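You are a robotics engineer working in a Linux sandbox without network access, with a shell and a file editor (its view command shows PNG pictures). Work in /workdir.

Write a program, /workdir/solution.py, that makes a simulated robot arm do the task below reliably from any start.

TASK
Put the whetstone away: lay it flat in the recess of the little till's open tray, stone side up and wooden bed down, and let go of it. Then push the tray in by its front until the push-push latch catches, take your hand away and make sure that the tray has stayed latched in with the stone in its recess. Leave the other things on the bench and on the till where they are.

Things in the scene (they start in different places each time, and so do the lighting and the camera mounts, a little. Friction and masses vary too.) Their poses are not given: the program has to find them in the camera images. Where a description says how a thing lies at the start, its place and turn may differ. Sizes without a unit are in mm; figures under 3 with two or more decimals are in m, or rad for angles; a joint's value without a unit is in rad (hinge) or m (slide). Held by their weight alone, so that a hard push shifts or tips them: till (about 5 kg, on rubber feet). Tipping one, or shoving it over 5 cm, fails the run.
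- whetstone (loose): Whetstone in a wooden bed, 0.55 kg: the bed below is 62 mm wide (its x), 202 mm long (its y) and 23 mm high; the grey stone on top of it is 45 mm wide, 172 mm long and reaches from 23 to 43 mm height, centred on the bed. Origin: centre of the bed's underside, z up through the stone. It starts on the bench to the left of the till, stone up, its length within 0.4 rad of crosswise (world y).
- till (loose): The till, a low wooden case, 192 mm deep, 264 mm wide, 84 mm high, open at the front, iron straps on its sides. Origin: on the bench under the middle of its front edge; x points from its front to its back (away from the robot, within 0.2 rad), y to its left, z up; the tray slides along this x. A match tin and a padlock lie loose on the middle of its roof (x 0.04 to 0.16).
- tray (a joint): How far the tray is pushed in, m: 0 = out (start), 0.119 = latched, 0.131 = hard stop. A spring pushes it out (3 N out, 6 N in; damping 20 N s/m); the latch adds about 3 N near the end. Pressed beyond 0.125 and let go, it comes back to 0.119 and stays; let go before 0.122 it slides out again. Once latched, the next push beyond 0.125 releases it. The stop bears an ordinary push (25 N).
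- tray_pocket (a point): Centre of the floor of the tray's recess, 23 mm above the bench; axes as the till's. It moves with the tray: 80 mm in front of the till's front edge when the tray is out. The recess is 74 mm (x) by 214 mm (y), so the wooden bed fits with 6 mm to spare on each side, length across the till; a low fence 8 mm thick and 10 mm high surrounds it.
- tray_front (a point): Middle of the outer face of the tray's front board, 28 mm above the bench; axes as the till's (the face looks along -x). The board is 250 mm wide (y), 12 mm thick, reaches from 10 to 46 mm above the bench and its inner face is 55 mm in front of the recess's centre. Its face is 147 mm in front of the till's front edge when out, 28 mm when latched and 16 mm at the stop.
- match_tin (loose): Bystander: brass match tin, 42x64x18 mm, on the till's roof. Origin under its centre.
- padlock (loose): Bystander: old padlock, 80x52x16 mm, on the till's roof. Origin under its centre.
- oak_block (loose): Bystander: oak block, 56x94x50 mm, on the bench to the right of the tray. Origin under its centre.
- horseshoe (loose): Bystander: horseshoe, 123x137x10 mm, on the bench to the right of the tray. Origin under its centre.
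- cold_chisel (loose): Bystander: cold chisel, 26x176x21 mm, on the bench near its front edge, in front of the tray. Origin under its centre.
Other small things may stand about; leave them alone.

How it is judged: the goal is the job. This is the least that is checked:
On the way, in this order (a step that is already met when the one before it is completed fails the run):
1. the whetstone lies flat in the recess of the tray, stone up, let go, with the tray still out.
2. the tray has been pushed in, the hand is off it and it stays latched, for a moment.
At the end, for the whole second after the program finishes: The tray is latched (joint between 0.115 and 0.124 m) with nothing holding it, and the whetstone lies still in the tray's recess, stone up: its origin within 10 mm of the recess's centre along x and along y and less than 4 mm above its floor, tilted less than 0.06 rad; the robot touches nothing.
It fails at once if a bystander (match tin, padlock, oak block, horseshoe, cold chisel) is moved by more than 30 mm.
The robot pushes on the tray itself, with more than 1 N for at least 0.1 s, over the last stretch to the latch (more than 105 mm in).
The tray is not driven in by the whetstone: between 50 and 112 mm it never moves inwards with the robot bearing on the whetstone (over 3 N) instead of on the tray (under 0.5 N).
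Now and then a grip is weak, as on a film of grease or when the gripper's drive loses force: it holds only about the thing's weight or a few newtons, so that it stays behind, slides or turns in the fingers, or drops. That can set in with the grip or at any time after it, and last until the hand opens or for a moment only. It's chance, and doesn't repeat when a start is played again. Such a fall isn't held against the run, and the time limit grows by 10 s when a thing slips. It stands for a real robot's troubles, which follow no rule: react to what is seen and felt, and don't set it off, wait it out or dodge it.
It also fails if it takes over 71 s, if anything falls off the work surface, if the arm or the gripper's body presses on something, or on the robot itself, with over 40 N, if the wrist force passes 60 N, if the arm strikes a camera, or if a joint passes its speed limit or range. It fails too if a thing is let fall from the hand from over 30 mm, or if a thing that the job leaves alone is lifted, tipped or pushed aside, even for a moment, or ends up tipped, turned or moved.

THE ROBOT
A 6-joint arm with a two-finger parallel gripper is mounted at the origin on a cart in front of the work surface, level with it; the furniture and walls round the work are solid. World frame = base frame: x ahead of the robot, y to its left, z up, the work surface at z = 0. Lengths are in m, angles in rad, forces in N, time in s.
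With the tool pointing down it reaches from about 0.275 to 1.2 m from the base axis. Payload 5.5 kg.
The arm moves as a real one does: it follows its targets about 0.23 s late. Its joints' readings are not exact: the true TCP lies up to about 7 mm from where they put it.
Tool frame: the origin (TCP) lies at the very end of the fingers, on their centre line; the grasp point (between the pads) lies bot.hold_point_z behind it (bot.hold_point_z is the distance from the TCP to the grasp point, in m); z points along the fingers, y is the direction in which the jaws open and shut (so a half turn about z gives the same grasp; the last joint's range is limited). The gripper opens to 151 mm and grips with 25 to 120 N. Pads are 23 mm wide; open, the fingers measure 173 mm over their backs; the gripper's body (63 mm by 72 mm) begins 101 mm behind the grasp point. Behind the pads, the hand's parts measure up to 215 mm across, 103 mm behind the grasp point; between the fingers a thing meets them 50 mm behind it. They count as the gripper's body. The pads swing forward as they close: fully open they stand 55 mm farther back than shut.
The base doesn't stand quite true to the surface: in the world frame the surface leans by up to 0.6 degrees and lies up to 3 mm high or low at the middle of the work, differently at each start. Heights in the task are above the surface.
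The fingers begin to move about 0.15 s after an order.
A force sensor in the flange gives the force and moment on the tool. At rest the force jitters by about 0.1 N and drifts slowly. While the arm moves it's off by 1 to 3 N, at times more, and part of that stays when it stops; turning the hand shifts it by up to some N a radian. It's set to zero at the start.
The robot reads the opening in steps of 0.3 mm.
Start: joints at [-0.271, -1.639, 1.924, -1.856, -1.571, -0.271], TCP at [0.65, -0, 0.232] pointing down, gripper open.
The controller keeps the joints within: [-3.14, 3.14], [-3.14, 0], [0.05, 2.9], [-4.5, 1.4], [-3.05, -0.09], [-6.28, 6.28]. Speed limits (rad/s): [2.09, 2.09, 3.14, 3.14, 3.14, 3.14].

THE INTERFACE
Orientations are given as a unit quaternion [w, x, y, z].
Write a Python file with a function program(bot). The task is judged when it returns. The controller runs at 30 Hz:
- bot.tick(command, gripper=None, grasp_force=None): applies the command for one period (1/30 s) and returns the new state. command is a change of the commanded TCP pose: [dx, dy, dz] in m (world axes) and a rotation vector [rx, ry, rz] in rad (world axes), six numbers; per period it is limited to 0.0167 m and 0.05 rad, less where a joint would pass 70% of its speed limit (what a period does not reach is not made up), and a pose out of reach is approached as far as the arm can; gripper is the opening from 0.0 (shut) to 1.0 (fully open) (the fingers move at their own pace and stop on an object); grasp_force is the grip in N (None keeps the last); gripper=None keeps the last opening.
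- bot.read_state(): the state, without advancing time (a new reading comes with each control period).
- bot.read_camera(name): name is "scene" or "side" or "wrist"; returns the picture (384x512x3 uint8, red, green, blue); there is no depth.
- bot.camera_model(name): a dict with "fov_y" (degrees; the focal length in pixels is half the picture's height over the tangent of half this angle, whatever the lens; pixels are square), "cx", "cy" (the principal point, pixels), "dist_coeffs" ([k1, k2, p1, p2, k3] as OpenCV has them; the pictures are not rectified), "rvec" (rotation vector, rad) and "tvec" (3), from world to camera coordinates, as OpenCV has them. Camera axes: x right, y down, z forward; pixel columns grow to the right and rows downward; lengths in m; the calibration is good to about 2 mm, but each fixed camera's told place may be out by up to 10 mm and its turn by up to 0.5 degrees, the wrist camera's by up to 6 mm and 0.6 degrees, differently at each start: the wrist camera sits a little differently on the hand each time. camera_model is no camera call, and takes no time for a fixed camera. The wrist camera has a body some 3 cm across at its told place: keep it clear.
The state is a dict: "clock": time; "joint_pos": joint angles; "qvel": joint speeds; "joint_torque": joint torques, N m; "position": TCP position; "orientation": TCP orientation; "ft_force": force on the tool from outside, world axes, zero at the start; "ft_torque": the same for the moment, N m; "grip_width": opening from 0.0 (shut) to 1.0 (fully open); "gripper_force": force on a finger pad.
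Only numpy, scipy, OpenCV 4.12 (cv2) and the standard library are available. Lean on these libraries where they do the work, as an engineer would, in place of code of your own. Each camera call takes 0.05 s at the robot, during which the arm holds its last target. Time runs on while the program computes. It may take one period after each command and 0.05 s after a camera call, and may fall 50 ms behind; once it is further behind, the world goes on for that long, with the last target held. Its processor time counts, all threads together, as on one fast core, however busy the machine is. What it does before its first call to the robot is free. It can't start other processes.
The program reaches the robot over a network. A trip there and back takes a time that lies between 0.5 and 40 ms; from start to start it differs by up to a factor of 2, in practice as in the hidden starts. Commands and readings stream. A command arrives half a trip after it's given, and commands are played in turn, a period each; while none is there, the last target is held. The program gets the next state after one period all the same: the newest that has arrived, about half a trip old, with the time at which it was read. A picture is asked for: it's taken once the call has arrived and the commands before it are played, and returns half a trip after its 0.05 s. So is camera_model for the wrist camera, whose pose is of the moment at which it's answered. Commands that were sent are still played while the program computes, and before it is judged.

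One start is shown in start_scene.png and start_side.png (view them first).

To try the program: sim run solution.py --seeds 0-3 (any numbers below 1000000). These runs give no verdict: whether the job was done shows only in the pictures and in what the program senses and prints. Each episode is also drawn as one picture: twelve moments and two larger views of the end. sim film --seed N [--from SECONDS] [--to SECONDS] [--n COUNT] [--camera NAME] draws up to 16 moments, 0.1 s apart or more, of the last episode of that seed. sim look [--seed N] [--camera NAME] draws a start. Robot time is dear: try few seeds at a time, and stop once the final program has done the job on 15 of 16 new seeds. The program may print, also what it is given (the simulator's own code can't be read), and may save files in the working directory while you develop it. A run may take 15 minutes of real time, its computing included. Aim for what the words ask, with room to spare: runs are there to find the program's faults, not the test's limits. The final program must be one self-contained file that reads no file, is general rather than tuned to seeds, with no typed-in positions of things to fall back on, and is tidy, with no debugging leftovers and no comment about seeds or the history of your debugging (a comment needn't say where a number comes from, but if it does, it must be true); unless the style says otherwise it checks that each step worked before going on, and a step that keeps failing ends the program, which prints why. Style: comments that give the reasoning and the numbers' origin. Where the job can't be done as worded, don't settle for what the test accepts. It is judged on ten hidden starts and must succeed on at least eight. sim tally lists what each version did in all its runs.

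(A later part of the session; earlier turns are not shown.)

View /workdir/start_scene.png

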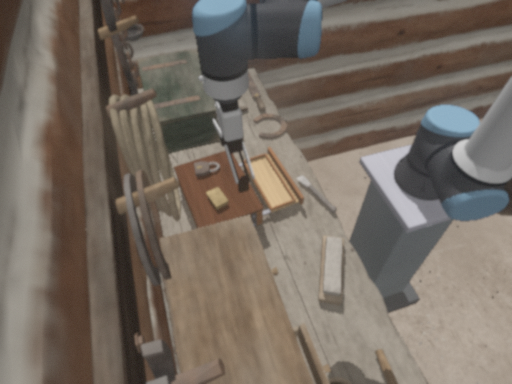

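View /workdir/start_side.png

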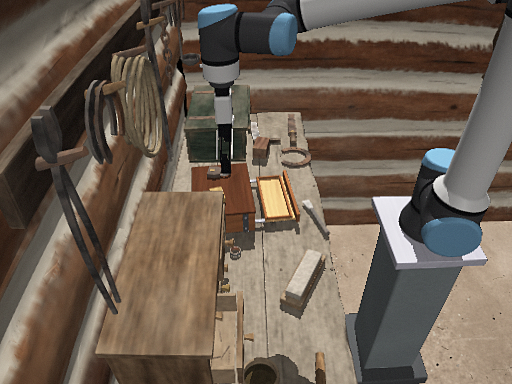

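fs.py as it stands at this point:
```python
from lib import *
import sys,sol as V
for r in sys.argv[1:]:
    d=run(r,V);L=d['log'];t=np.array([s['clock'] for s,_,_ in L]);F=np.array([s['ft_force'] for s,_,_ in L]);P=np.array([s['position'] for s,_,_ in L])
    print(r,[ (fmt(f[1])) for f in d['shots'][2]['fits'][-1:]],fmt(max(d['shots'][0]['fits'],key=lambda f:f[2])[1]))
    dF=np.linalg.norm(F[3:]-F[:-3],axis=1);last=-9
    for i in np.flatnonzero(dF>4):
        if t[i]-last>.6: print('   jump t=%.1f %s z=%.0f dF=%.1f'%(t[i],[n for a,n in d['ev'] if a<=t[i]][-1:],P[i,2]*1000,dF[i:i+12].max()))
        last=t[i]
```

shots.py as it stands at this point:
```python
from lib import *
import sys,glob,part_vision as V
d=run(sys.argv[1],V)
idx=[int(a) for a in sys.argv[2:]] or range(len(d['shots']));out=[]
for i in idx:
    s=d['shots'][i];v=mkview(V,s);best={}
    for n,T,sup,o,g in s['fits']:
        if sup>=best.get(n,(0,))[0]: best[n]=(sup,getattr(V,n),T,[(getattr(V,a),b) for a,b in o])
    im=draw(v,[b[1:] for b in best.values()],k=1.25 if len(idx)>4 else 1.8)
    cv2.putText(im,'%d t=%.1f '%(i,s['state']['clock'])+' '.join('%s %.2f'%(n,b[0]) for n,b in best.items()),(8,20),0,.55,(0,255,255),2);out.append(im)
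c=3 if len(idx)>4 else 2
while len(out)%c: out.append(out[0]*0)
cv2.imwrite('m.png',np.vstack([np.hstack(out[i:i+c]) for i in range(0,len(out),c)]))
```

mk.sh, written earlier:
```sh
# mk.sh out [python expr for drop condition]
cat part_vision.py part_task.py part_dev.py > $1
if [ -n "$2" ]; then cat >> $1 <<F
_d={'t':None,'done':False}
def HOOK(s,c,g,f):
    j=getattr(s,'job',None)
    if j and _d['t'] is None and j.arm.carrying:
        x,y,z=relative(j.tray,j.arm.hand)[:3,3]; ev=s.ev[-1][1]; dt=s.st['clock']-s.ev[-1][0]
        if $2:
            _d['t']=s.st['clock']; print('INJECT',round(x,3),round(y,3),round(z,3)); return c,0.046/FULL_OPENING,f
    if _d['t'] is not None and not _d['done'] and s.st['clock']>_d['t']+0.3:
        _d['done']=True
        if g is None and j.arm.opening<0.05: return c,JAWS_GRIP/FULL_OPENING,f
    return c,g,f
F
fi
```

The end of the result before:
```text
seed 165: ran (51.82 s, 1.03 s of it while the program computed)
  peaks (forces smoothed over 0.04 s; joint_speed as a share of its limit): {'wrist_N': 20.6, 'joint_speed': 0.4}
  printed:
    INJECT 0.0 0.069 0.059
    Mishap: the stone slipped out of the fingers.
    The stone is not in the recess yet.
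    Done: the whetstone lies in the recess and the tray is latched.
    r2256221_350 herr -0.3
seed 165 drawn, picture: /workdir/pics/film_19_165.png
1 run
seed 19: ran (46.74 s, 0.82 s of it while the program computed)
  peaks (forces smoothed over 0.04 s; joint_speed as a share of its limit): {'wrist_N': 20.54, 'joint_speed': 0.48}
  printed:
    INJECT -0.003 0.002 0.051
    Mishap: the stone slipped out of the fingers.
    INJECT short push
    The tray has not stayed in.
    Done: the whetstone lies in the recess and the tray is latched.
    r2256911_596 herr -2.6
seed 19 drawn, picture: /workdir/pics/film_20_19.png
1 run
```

```bash
cd /workdir; python3 fs.py r2256221 r2256911; python3 shots.py r2256221 5 6 7 10 11; cp m.png m1.png; python3 shots.py r2256911 6 7 8 9 2>/dev/null || python3 shots.py r2256911 6 7 8; python3 -c "
import cv2,numpy as np
a=cv2.imread('m1.png');b=cv2.imread('m.png');cv2.imwrite('m.png',np.vstack([a,cv2.resize(b,(a.shape[1]*2//3,b.shape[0]*a.shape[1]*2//3//b.shape[1]))[:,:].copy() if 0 else cv2.copyMakeBorder(cv2.resize(b,(1280,960)),0,0,0,a.shape[1]-1280,0)]))"
```

View /workdir/m.png

```text
r2256221 ['  574.5   306.1     1.9     8.0    -0.2    -1.6']   573.0  -203.7    27.4     8.7     0.0    -0.0
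   jump t=9.9 ['pick_up'] z=45 dF=13.8
   jump t=12.6 ['pick_up'] z=23 dF=12.5
   jump t=16.8 ['deliver'] z=86 dF=5.4
   jump t=24.0 ['pick_up'] z=75 dF=9.8
   jump t=26.7 ['pick_up'] z=53 dF=10.1
   jump t=27.5 ['pick_up'] z=53 dF=13.9
   jump t=44.8 ['push_tray'] z=35 dF=8.8
   jump t=47.1 ['push_tray'] z=35 dF=8.8
r2256911 ['  478.1   181.3     6.5   -30.1    -0.4    -1.2']   545.1  -176.0    27.9     5.8    -0.0    -0.0
   jump t=10.9 ['pick_up'] z=48 dF=14.6
   jump t=13.6 ['pick_up'] z=25 dF=12.4
   jump t=18.8 ['deliver'] z=74 dF=4.9
   jump t=27.5 ['push_tray'] z=35 dF=4.1
   jump t=30.6 ['push_tray'] z=35 dF=6.3
   jump t=37.3 ['push_tray'] z=35 dF=4.2
   jump t=39.7 ['push_tray'] z=35 dF=9.2
   jump t=42.1 ['push_tray'] z=35 dF=9.2
```

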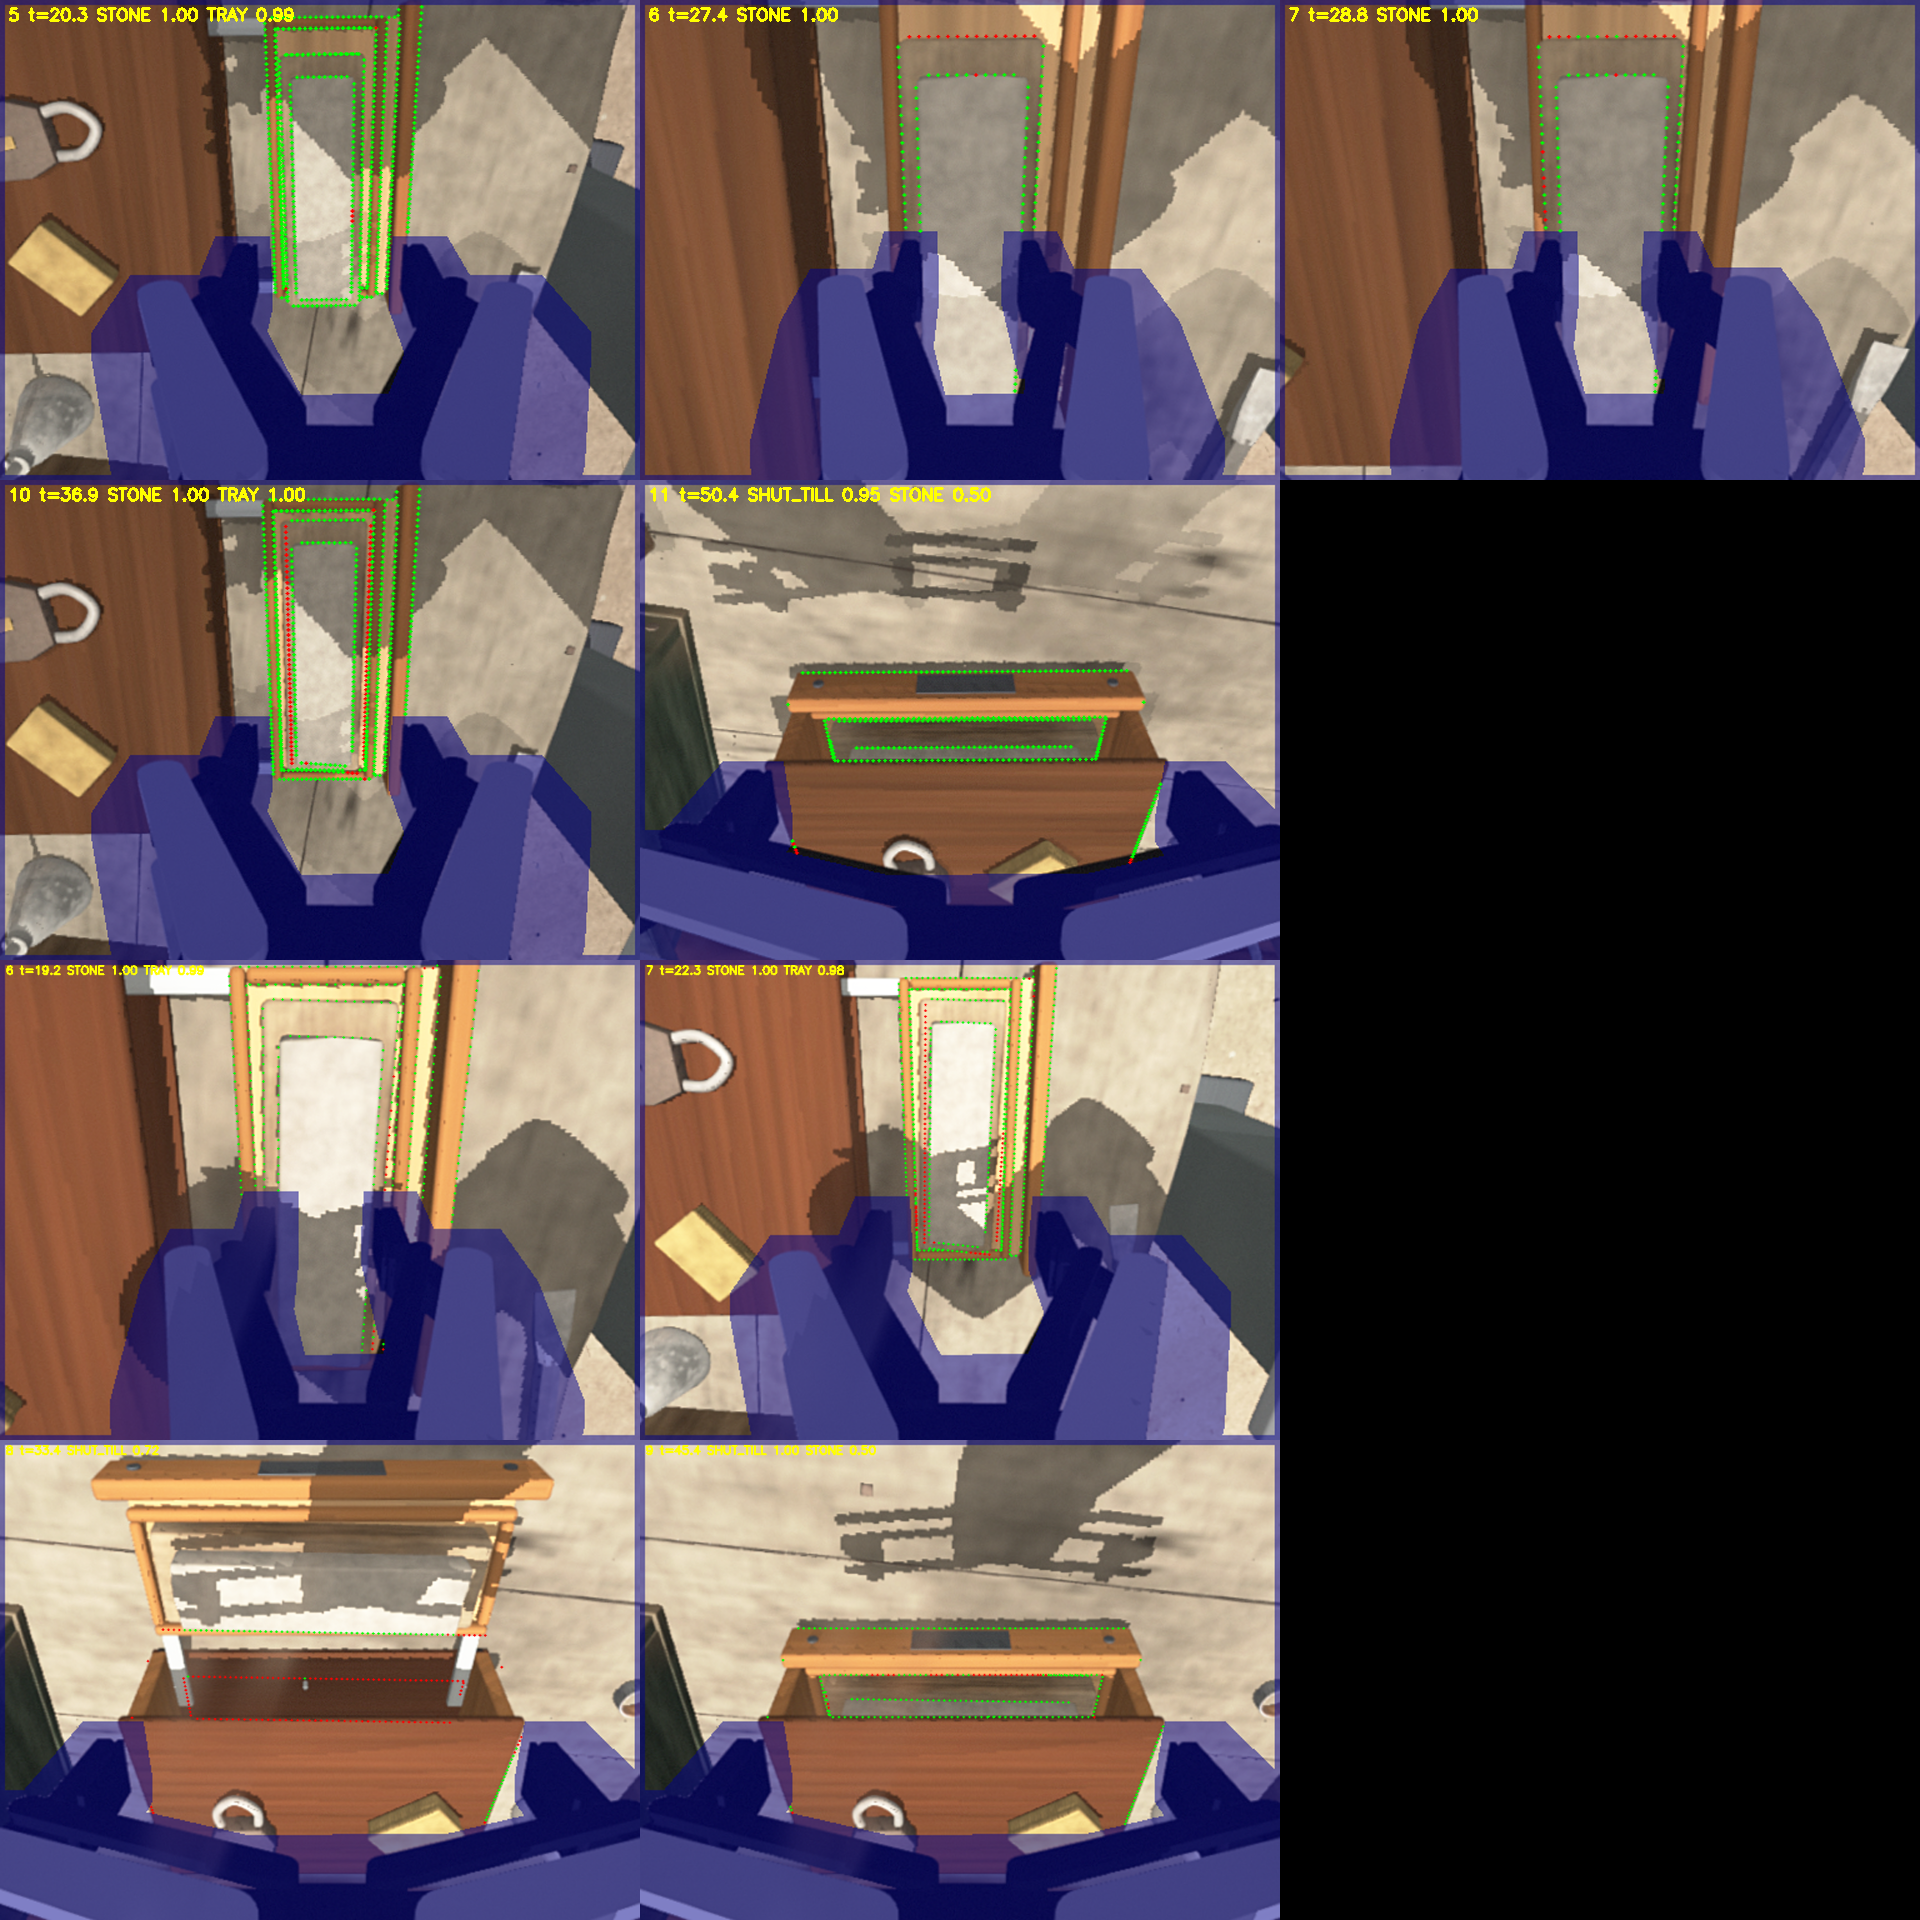

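```bash
cd /workdir; sim run solution.py --seeds 1000-1007
```

```text
seed 1000: ran (39.02 s, 0.77 s of it while the program computed)
  peaks (forces smoothed over 0.04 s; joint_speed as a share of its limit): {'wrist_N': 23.22, 'joint_speed': 0.37}
  printed:
    Done: the whetstone lies in the recess and the tray is latched.
seed 1001: ran (41.13 s, 0.8 s of it while the program computed)
  peaks (forces smoothed over 0.04 s; joint_speed as a share of its limit): {'wrist_N': 25.45, 'joint_speed': 0.42}
  printed:
    Done: the whetstone lies in the recess and the tray is latched.
seed 1002: ran (41.73 s, 0.83 s of it while the program computed)
  peaks (forces smoothed over 0.04 s; joint_speed as a share of its limit): {'wrist_N': 21.99, 'joint_speed': 0.42}
  printed:
    Done: the whetstone lies in the recess and the tray is latched.
seed 1003: ran (40.4 s, 0.78 s of it while the program computed)
  peaks (forces smoothed over 0.04 s; joint_speed as a share of its limit): {'wrist_N': 22.47, 'joint_speed': 0.43}
  printed:
    Done: the whetstone lies in the recess and the tray is latched.
seed 1004: ran (40.48 s, 0.78 s of it while the program computed)
  peaks (forces smoothed over 0.04 s; joint_speed as a share of its limit): {'wrist_N': 23.19, 'joint_speed': 0.39}
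  printed:
    Done: the whetstone lies in the recess and the tray is latched.
seed 1005: ran (40.73 s, 0.8 s of it while the program computed)
  peaks (forces smoothed over 0.04 s; joint_speed as a share of its limit): {'wrist_N': 22.32, 'joint_speed': 0.36}
  printed:
    Done: the whetstone lies in the recess and the tray is latched.
seed 1006: ran (39.65 s, 0.79 s of it while the program computed)
  peaks (forces smoothed over 0.04 s; joint_speed as a share of its limit): {'wrist_N': 22.41, 'joint_speed': 0.39}
  printed:
    Done: the whetstone lies in the recess and the tray is latched.
seed 1007: ran (39.51 s, 0.72 s of it while the program computed)
  peaks (forces smoothed over 0.04 s; joint_speed as a share of its limit): {'wrist_N': 22.96, 'joint_speed': 0.4}
  printed:
    Done: the whetstone lies in the recess and the tray is latched.
seed 1000 drawn, picture: /workdir/pics/film_28_1000.png
seed 1001 drawn, picture: /workdir/pics/film_28_1001.png
seed 1002 drawn, picture: /workdir/pics/film_28_1002.png
seed 1003 drawn, picture: /workdir/pics/film_28_1003.png
seed 1004 drawn, picture: /workdir/pics/film_28_1004.png
seed 1005 drawn, picture: /workdir/pics/film_28_1005.png
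seed 1006 drawn, picture: /workdir/pics/film_28_1006.png
seed 1007 drawn, picture: /workdir/pics/film_28_1007.png
8 run
```

```bash
cd /workdir; cat > mont.py <<'E'
import cv2,numpy as np,sys,glob
T=[]
for s in sys.argv[1:]:
    im=cv2.imread(sorted(glob.glob(f'pics/film_*_{s}.png'))[-1])
    a=cv2.resize(im[40:160,90:230],None,fx=2,fy=2,interpolation=cv2.INTER_CUBIC);b=cv2.resize(im[490:610,990:1130],None,fx=2,fy=2,interpolation=cv2.INTER_CUBIC)
    w=cv2.resize(im[780:1020,90:510],(420,240));t=np.hstack([a,b,w]);cv2.putText(t,s,(4,18),0,.6,(0,255,255),2);T.append(t)
cv2.imwrite('m.png',np.vstack([np.hstack(T[i:i+2]) for i in range(0,len(T),2)]))
E
python3 mont.py $(seq 1000 1007)
```

View /workdir/m.png

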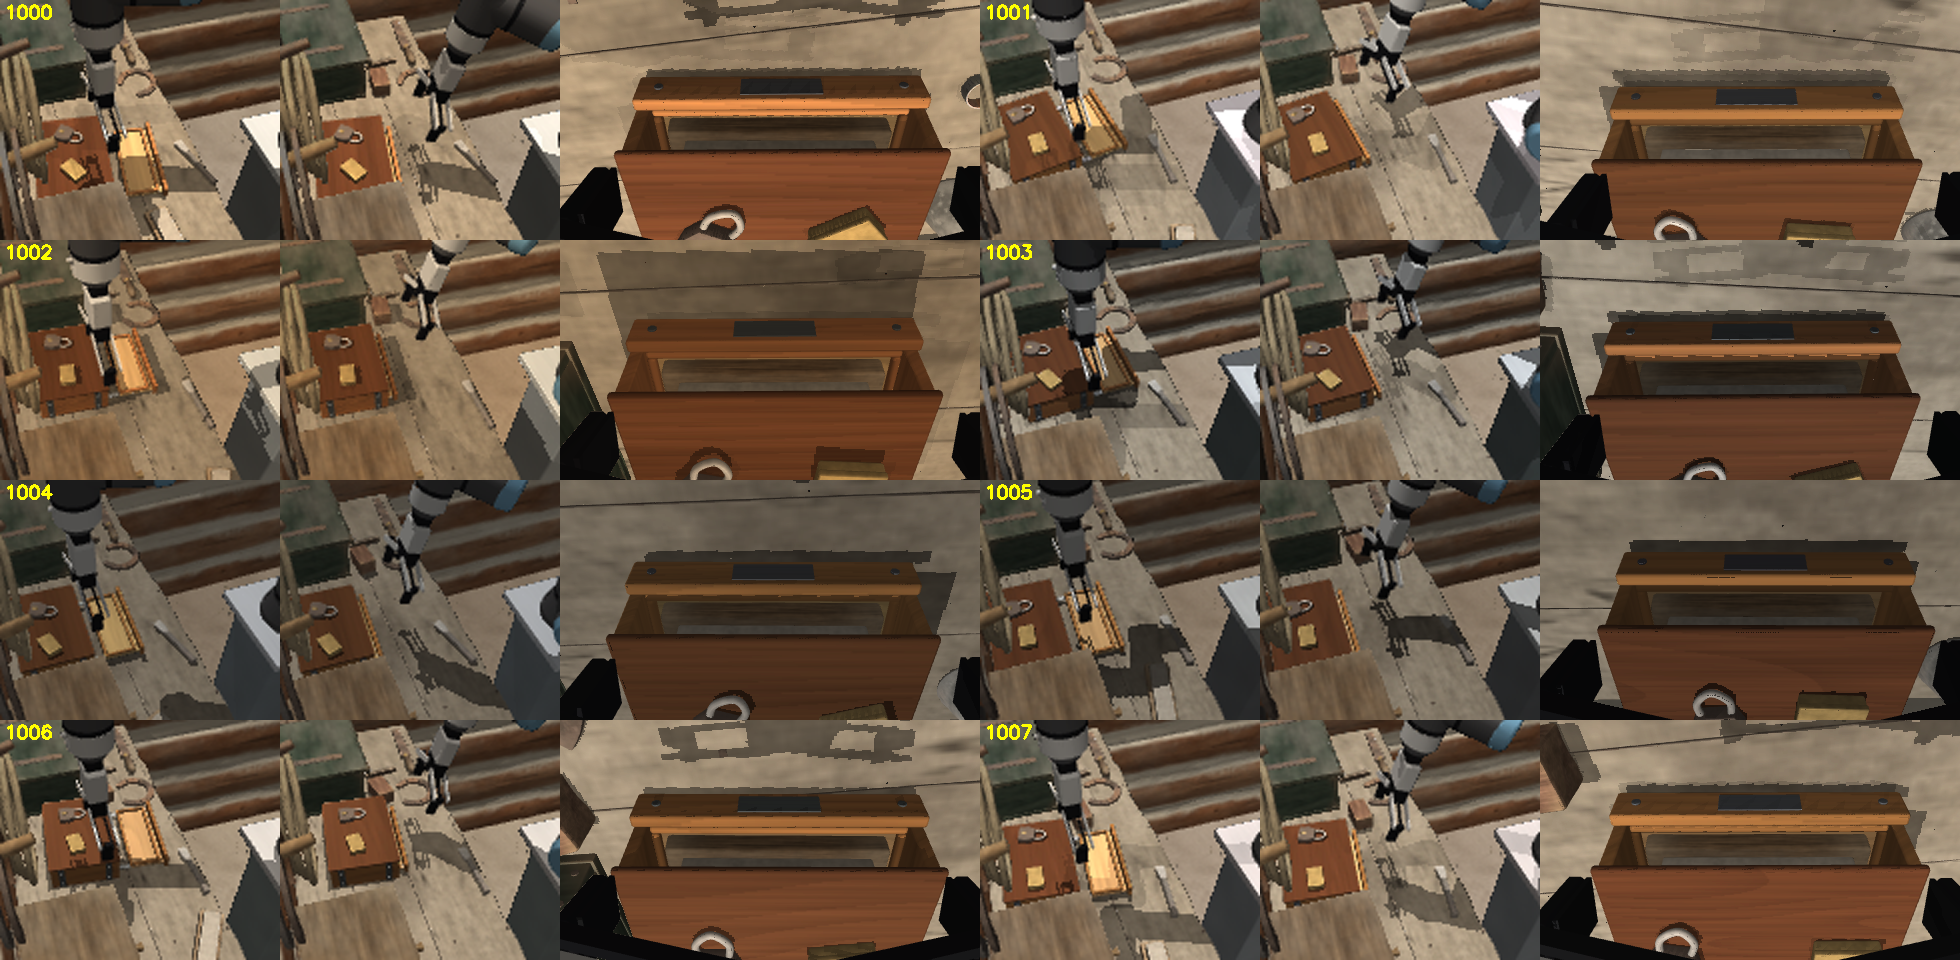

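```bash
cd /workdir; sim run solution.py --seeds 1008-1015 | grep -v drawn; python3 mont.py $(seq 1008 1015); sim tally | tail -8
```

View /workdir/m.png

```text
seed 1008: ran (40.4 s, 0.71 s of it while the program computed)
  peaks (forces smoothed over 0.04 s; joint_speed as a share of its limit): {'wrist_N': 22.21, 'joint_speed': 0.38}
  printed:
    Done: the whetstone lies in the recess and the tray is latched.
seed 1009: ran (39.73 s, 0.75 s of it while the program computed)
  peaks (forces smoothed over 0.04 s; joint_speed as a share of its limit): {'wrist_N': 21.0, 'joint_speed': 0.38}
  printed:
    Done: the whetstone lies in the recess and the tray is latched.
seed 1010: ran (38.48 s, 0.72 s of it while the program computed)
  peaks (forces smoothed over 0.04 s; joint_speed as a share of its limit): {'wrist_N': 20.74, 'joint_speed': 0.4}
  printed:
    Done: the whetstone lies in the recess and the tray is latched.
seed 1011: ran (39.78 s, 0.72 s of it while the program computed)
  peaks (forces smoothed over 0.04 s; joint_speed as a share of its limit): {'wrist_N': 21.2, 'joint_speed': 0.37}
  printed:
    Done: the whetstone lies in the recess and the tray is latched.
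seed 1012: ran (39.45 s, 0.72 s of it while the program computed)
  peaks (forces smoothed over 0.04 s; joint_speed as a share of its limit): {'wrist_N': 20.43, 'joint_speed': 0.37}
  printed:
    Done: the whetstone lies in the recess and the tray is latched.
seed 1013: ran (39.55 s, 0.79 s of it while the program computed)
  peaks (forces smoothed over 0.04 s; joint_speed as a share of its limit): {'wrist_N': 19.98, 'joint_speed': 0.43}
  printed:
    Done: the whetstone lies in the recess and the tray is latched.
seed 1014: ran (40.41 s, 0.78 s of it while the program computed)
  peaks (forces smoothed over 0.04 s; joint_speed as a share of its limit): {'wrist_N': 24.11, 'joint_speed': 0.39}
  printed:
    Done: the whetstone lies in the recess and the tray is latched.
seed 1015: ran (40.47 s, 0.81 s of it while the program computed)
  peaks (forces smoothed over 0.04 s; joint_speed as a share of its limit): {'wrist_N': 25.3, 'joint_speed': 0.4}
  printed:
    Done: the whetstone lies in the recess and the tray is latched.
8 run
version 6, dev.py: 1 runs, on seeds 1; peak wrist force 18 N, highest fall 0 mm, largest shift of a thing to be left alone 0 mm
version 7, dev.py: 4 runs, on seeds 0,4-5,32; peak wrist force 22 N, highest fall 0 mm, largest shift of a thing to be left alone 0 mm
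version 8, dev.py: 1 runs, on seeds 5; peak wrist force 23 N, highest fall 0 mm, largest shift of a thing to be left alone 0 mm
version 9, drop1.py: 1 runs, on seeds 2; peak wrist force 20 N, highest fall 7 mm, largest shift of a thing to be left alone 0 mm
version 10, dev.py: 3 runs, on seeds 28,116,187; peak wrist force 24 N, highest fall 0 mm, largest shift of a thing to be left alone 0 mm
version 11, drop2.py: 1 runs, on seeds 165; peak wrist force 21 N, highest fall 22 mm, largest shift of a thing to be left alone 0 mm
version 12, drop3.py: 1 runs, on seeds 19; peak wrist force 20 N, highest fall 8 mm, largest shift of a thing to be left alone 0 mm
version 13, solution.py as it stands: 16 runs, on seeds 1000-1015; peak wrist force 25 N, highest fall 0 mm, largest shift of a thing to be left alone 0 mm
```

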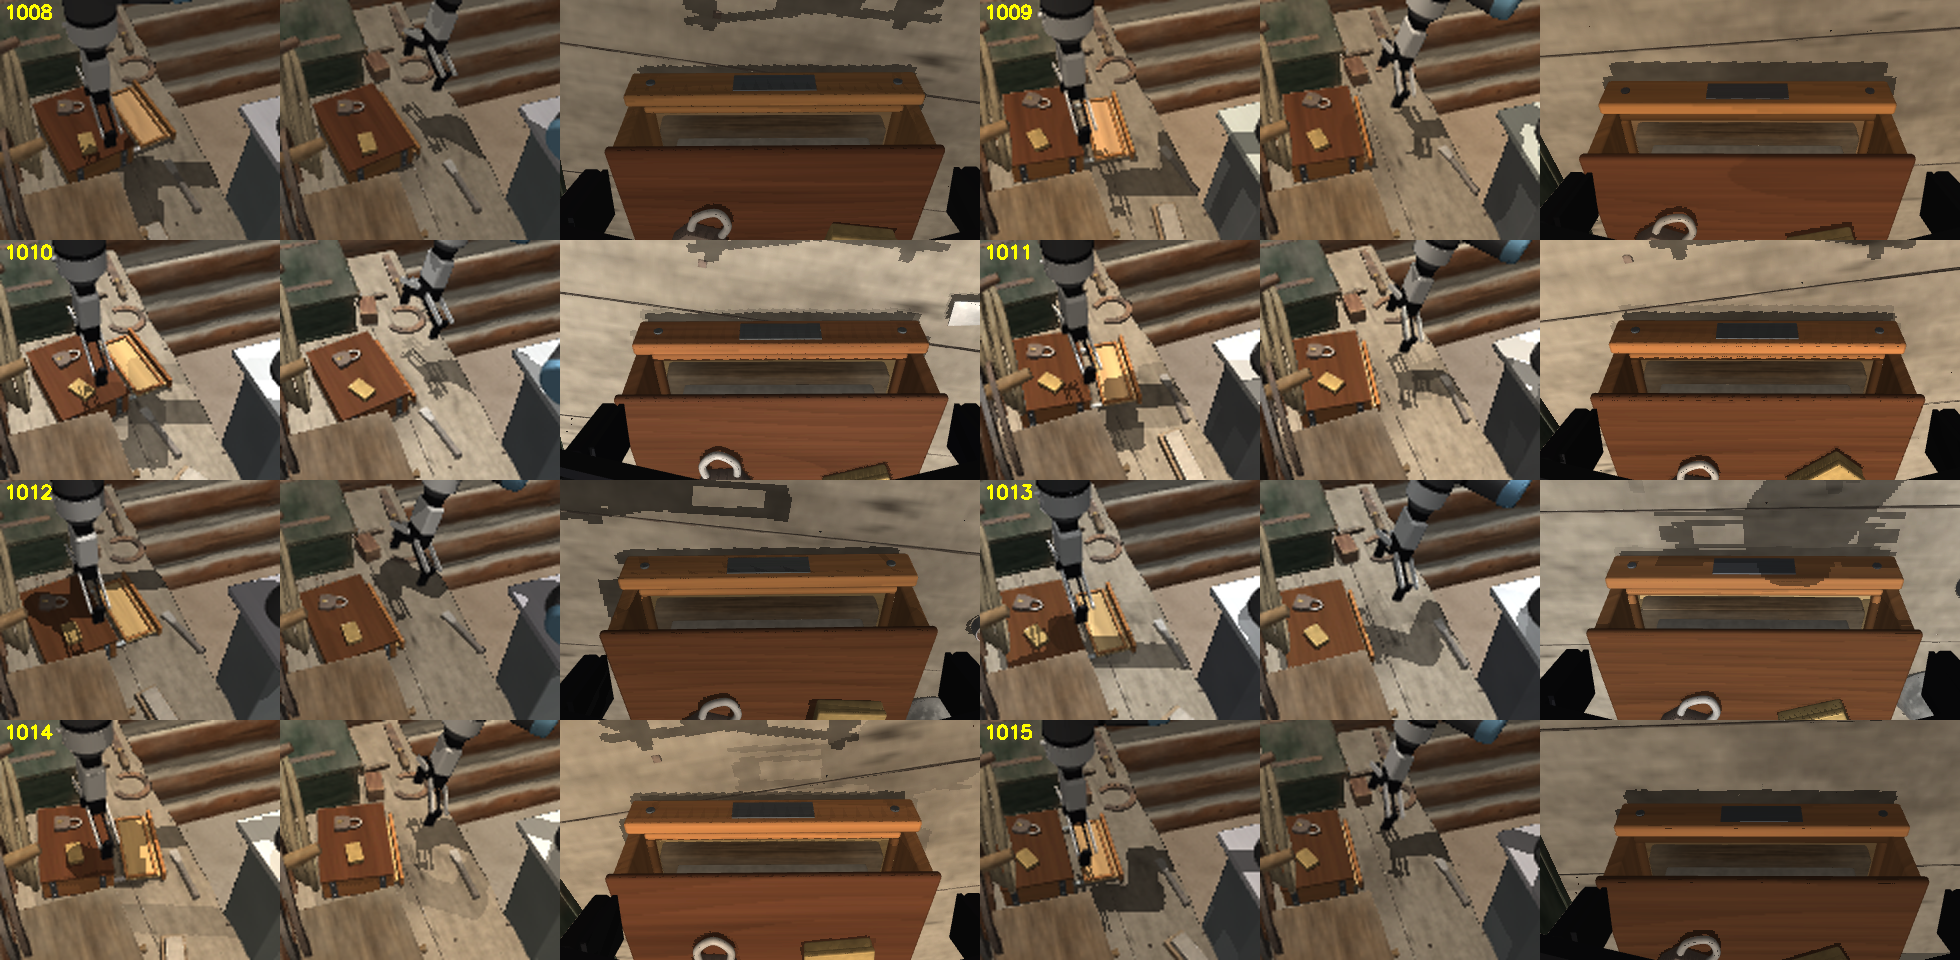

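```bash
cd /workdir; grep -nE "print|seed|open\(|pickle" solution.py; sim tally | head -8; mkdir -p dev; mv data m*.png out.txt mk.sh dev/; for f in *.py; do [ $f != solution.py ] && mv $f dev/; done; rm -rf __pycache__; ls
```

```text
548:                print(f"Mishap: {mishap}.")
554:            print("The stone is not in the recess yet.")
562:                print(f"Mishap: {mishap}.")
566:            print("The tray has not stayed in.")
814:        print(f"Stopped: {reason}.")
816:        print("Done: the whetstone lies in the recess and the tray is latched.")
versions 1-1: 1 runs
version 2, probe1.py: 4 runs, on seeds 0-3; peak wrist force 2 N, highest fall 0 mm, largest shift of a thing to be left alone 0 mm
version 3, dev.py: 1 runs, on seeds 1; peak wrist force 31 N, highest fall 0 mm, largest shift of a thing to be left alone 0 mm
version 4, dev.py: 1 runs, on seeds 1; peak wrist force 16 N, highest fall 0 mm, largest shift of a thing to be left alone 0 mm
version 5, dev.py: 1 runs, on seeds 1; peak wrist force 61 N, highest fall 2 mm, largest shift of a thing to be left alone 3 mm
version 6, dev.py: 1 runs, on seeds 1; peak wrist force 18 N, highest fall 0 mm, largest shift of a thing to be left alone 0 mm
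version 7, dev.py: 4 runs, on seeds 0,4-5,32; peak wrist force 22 N, highest fall 0 mm, largest shift of a thing to be left alone 0 mm
version 8, dev.py: 1 runs, on seeds 5; peak wrist force 23 N, highest fall 0 mm, largest shift of a thing to be left alone 0 mm
dev
pics
solution.py
start_scene.png
start_side.png
```

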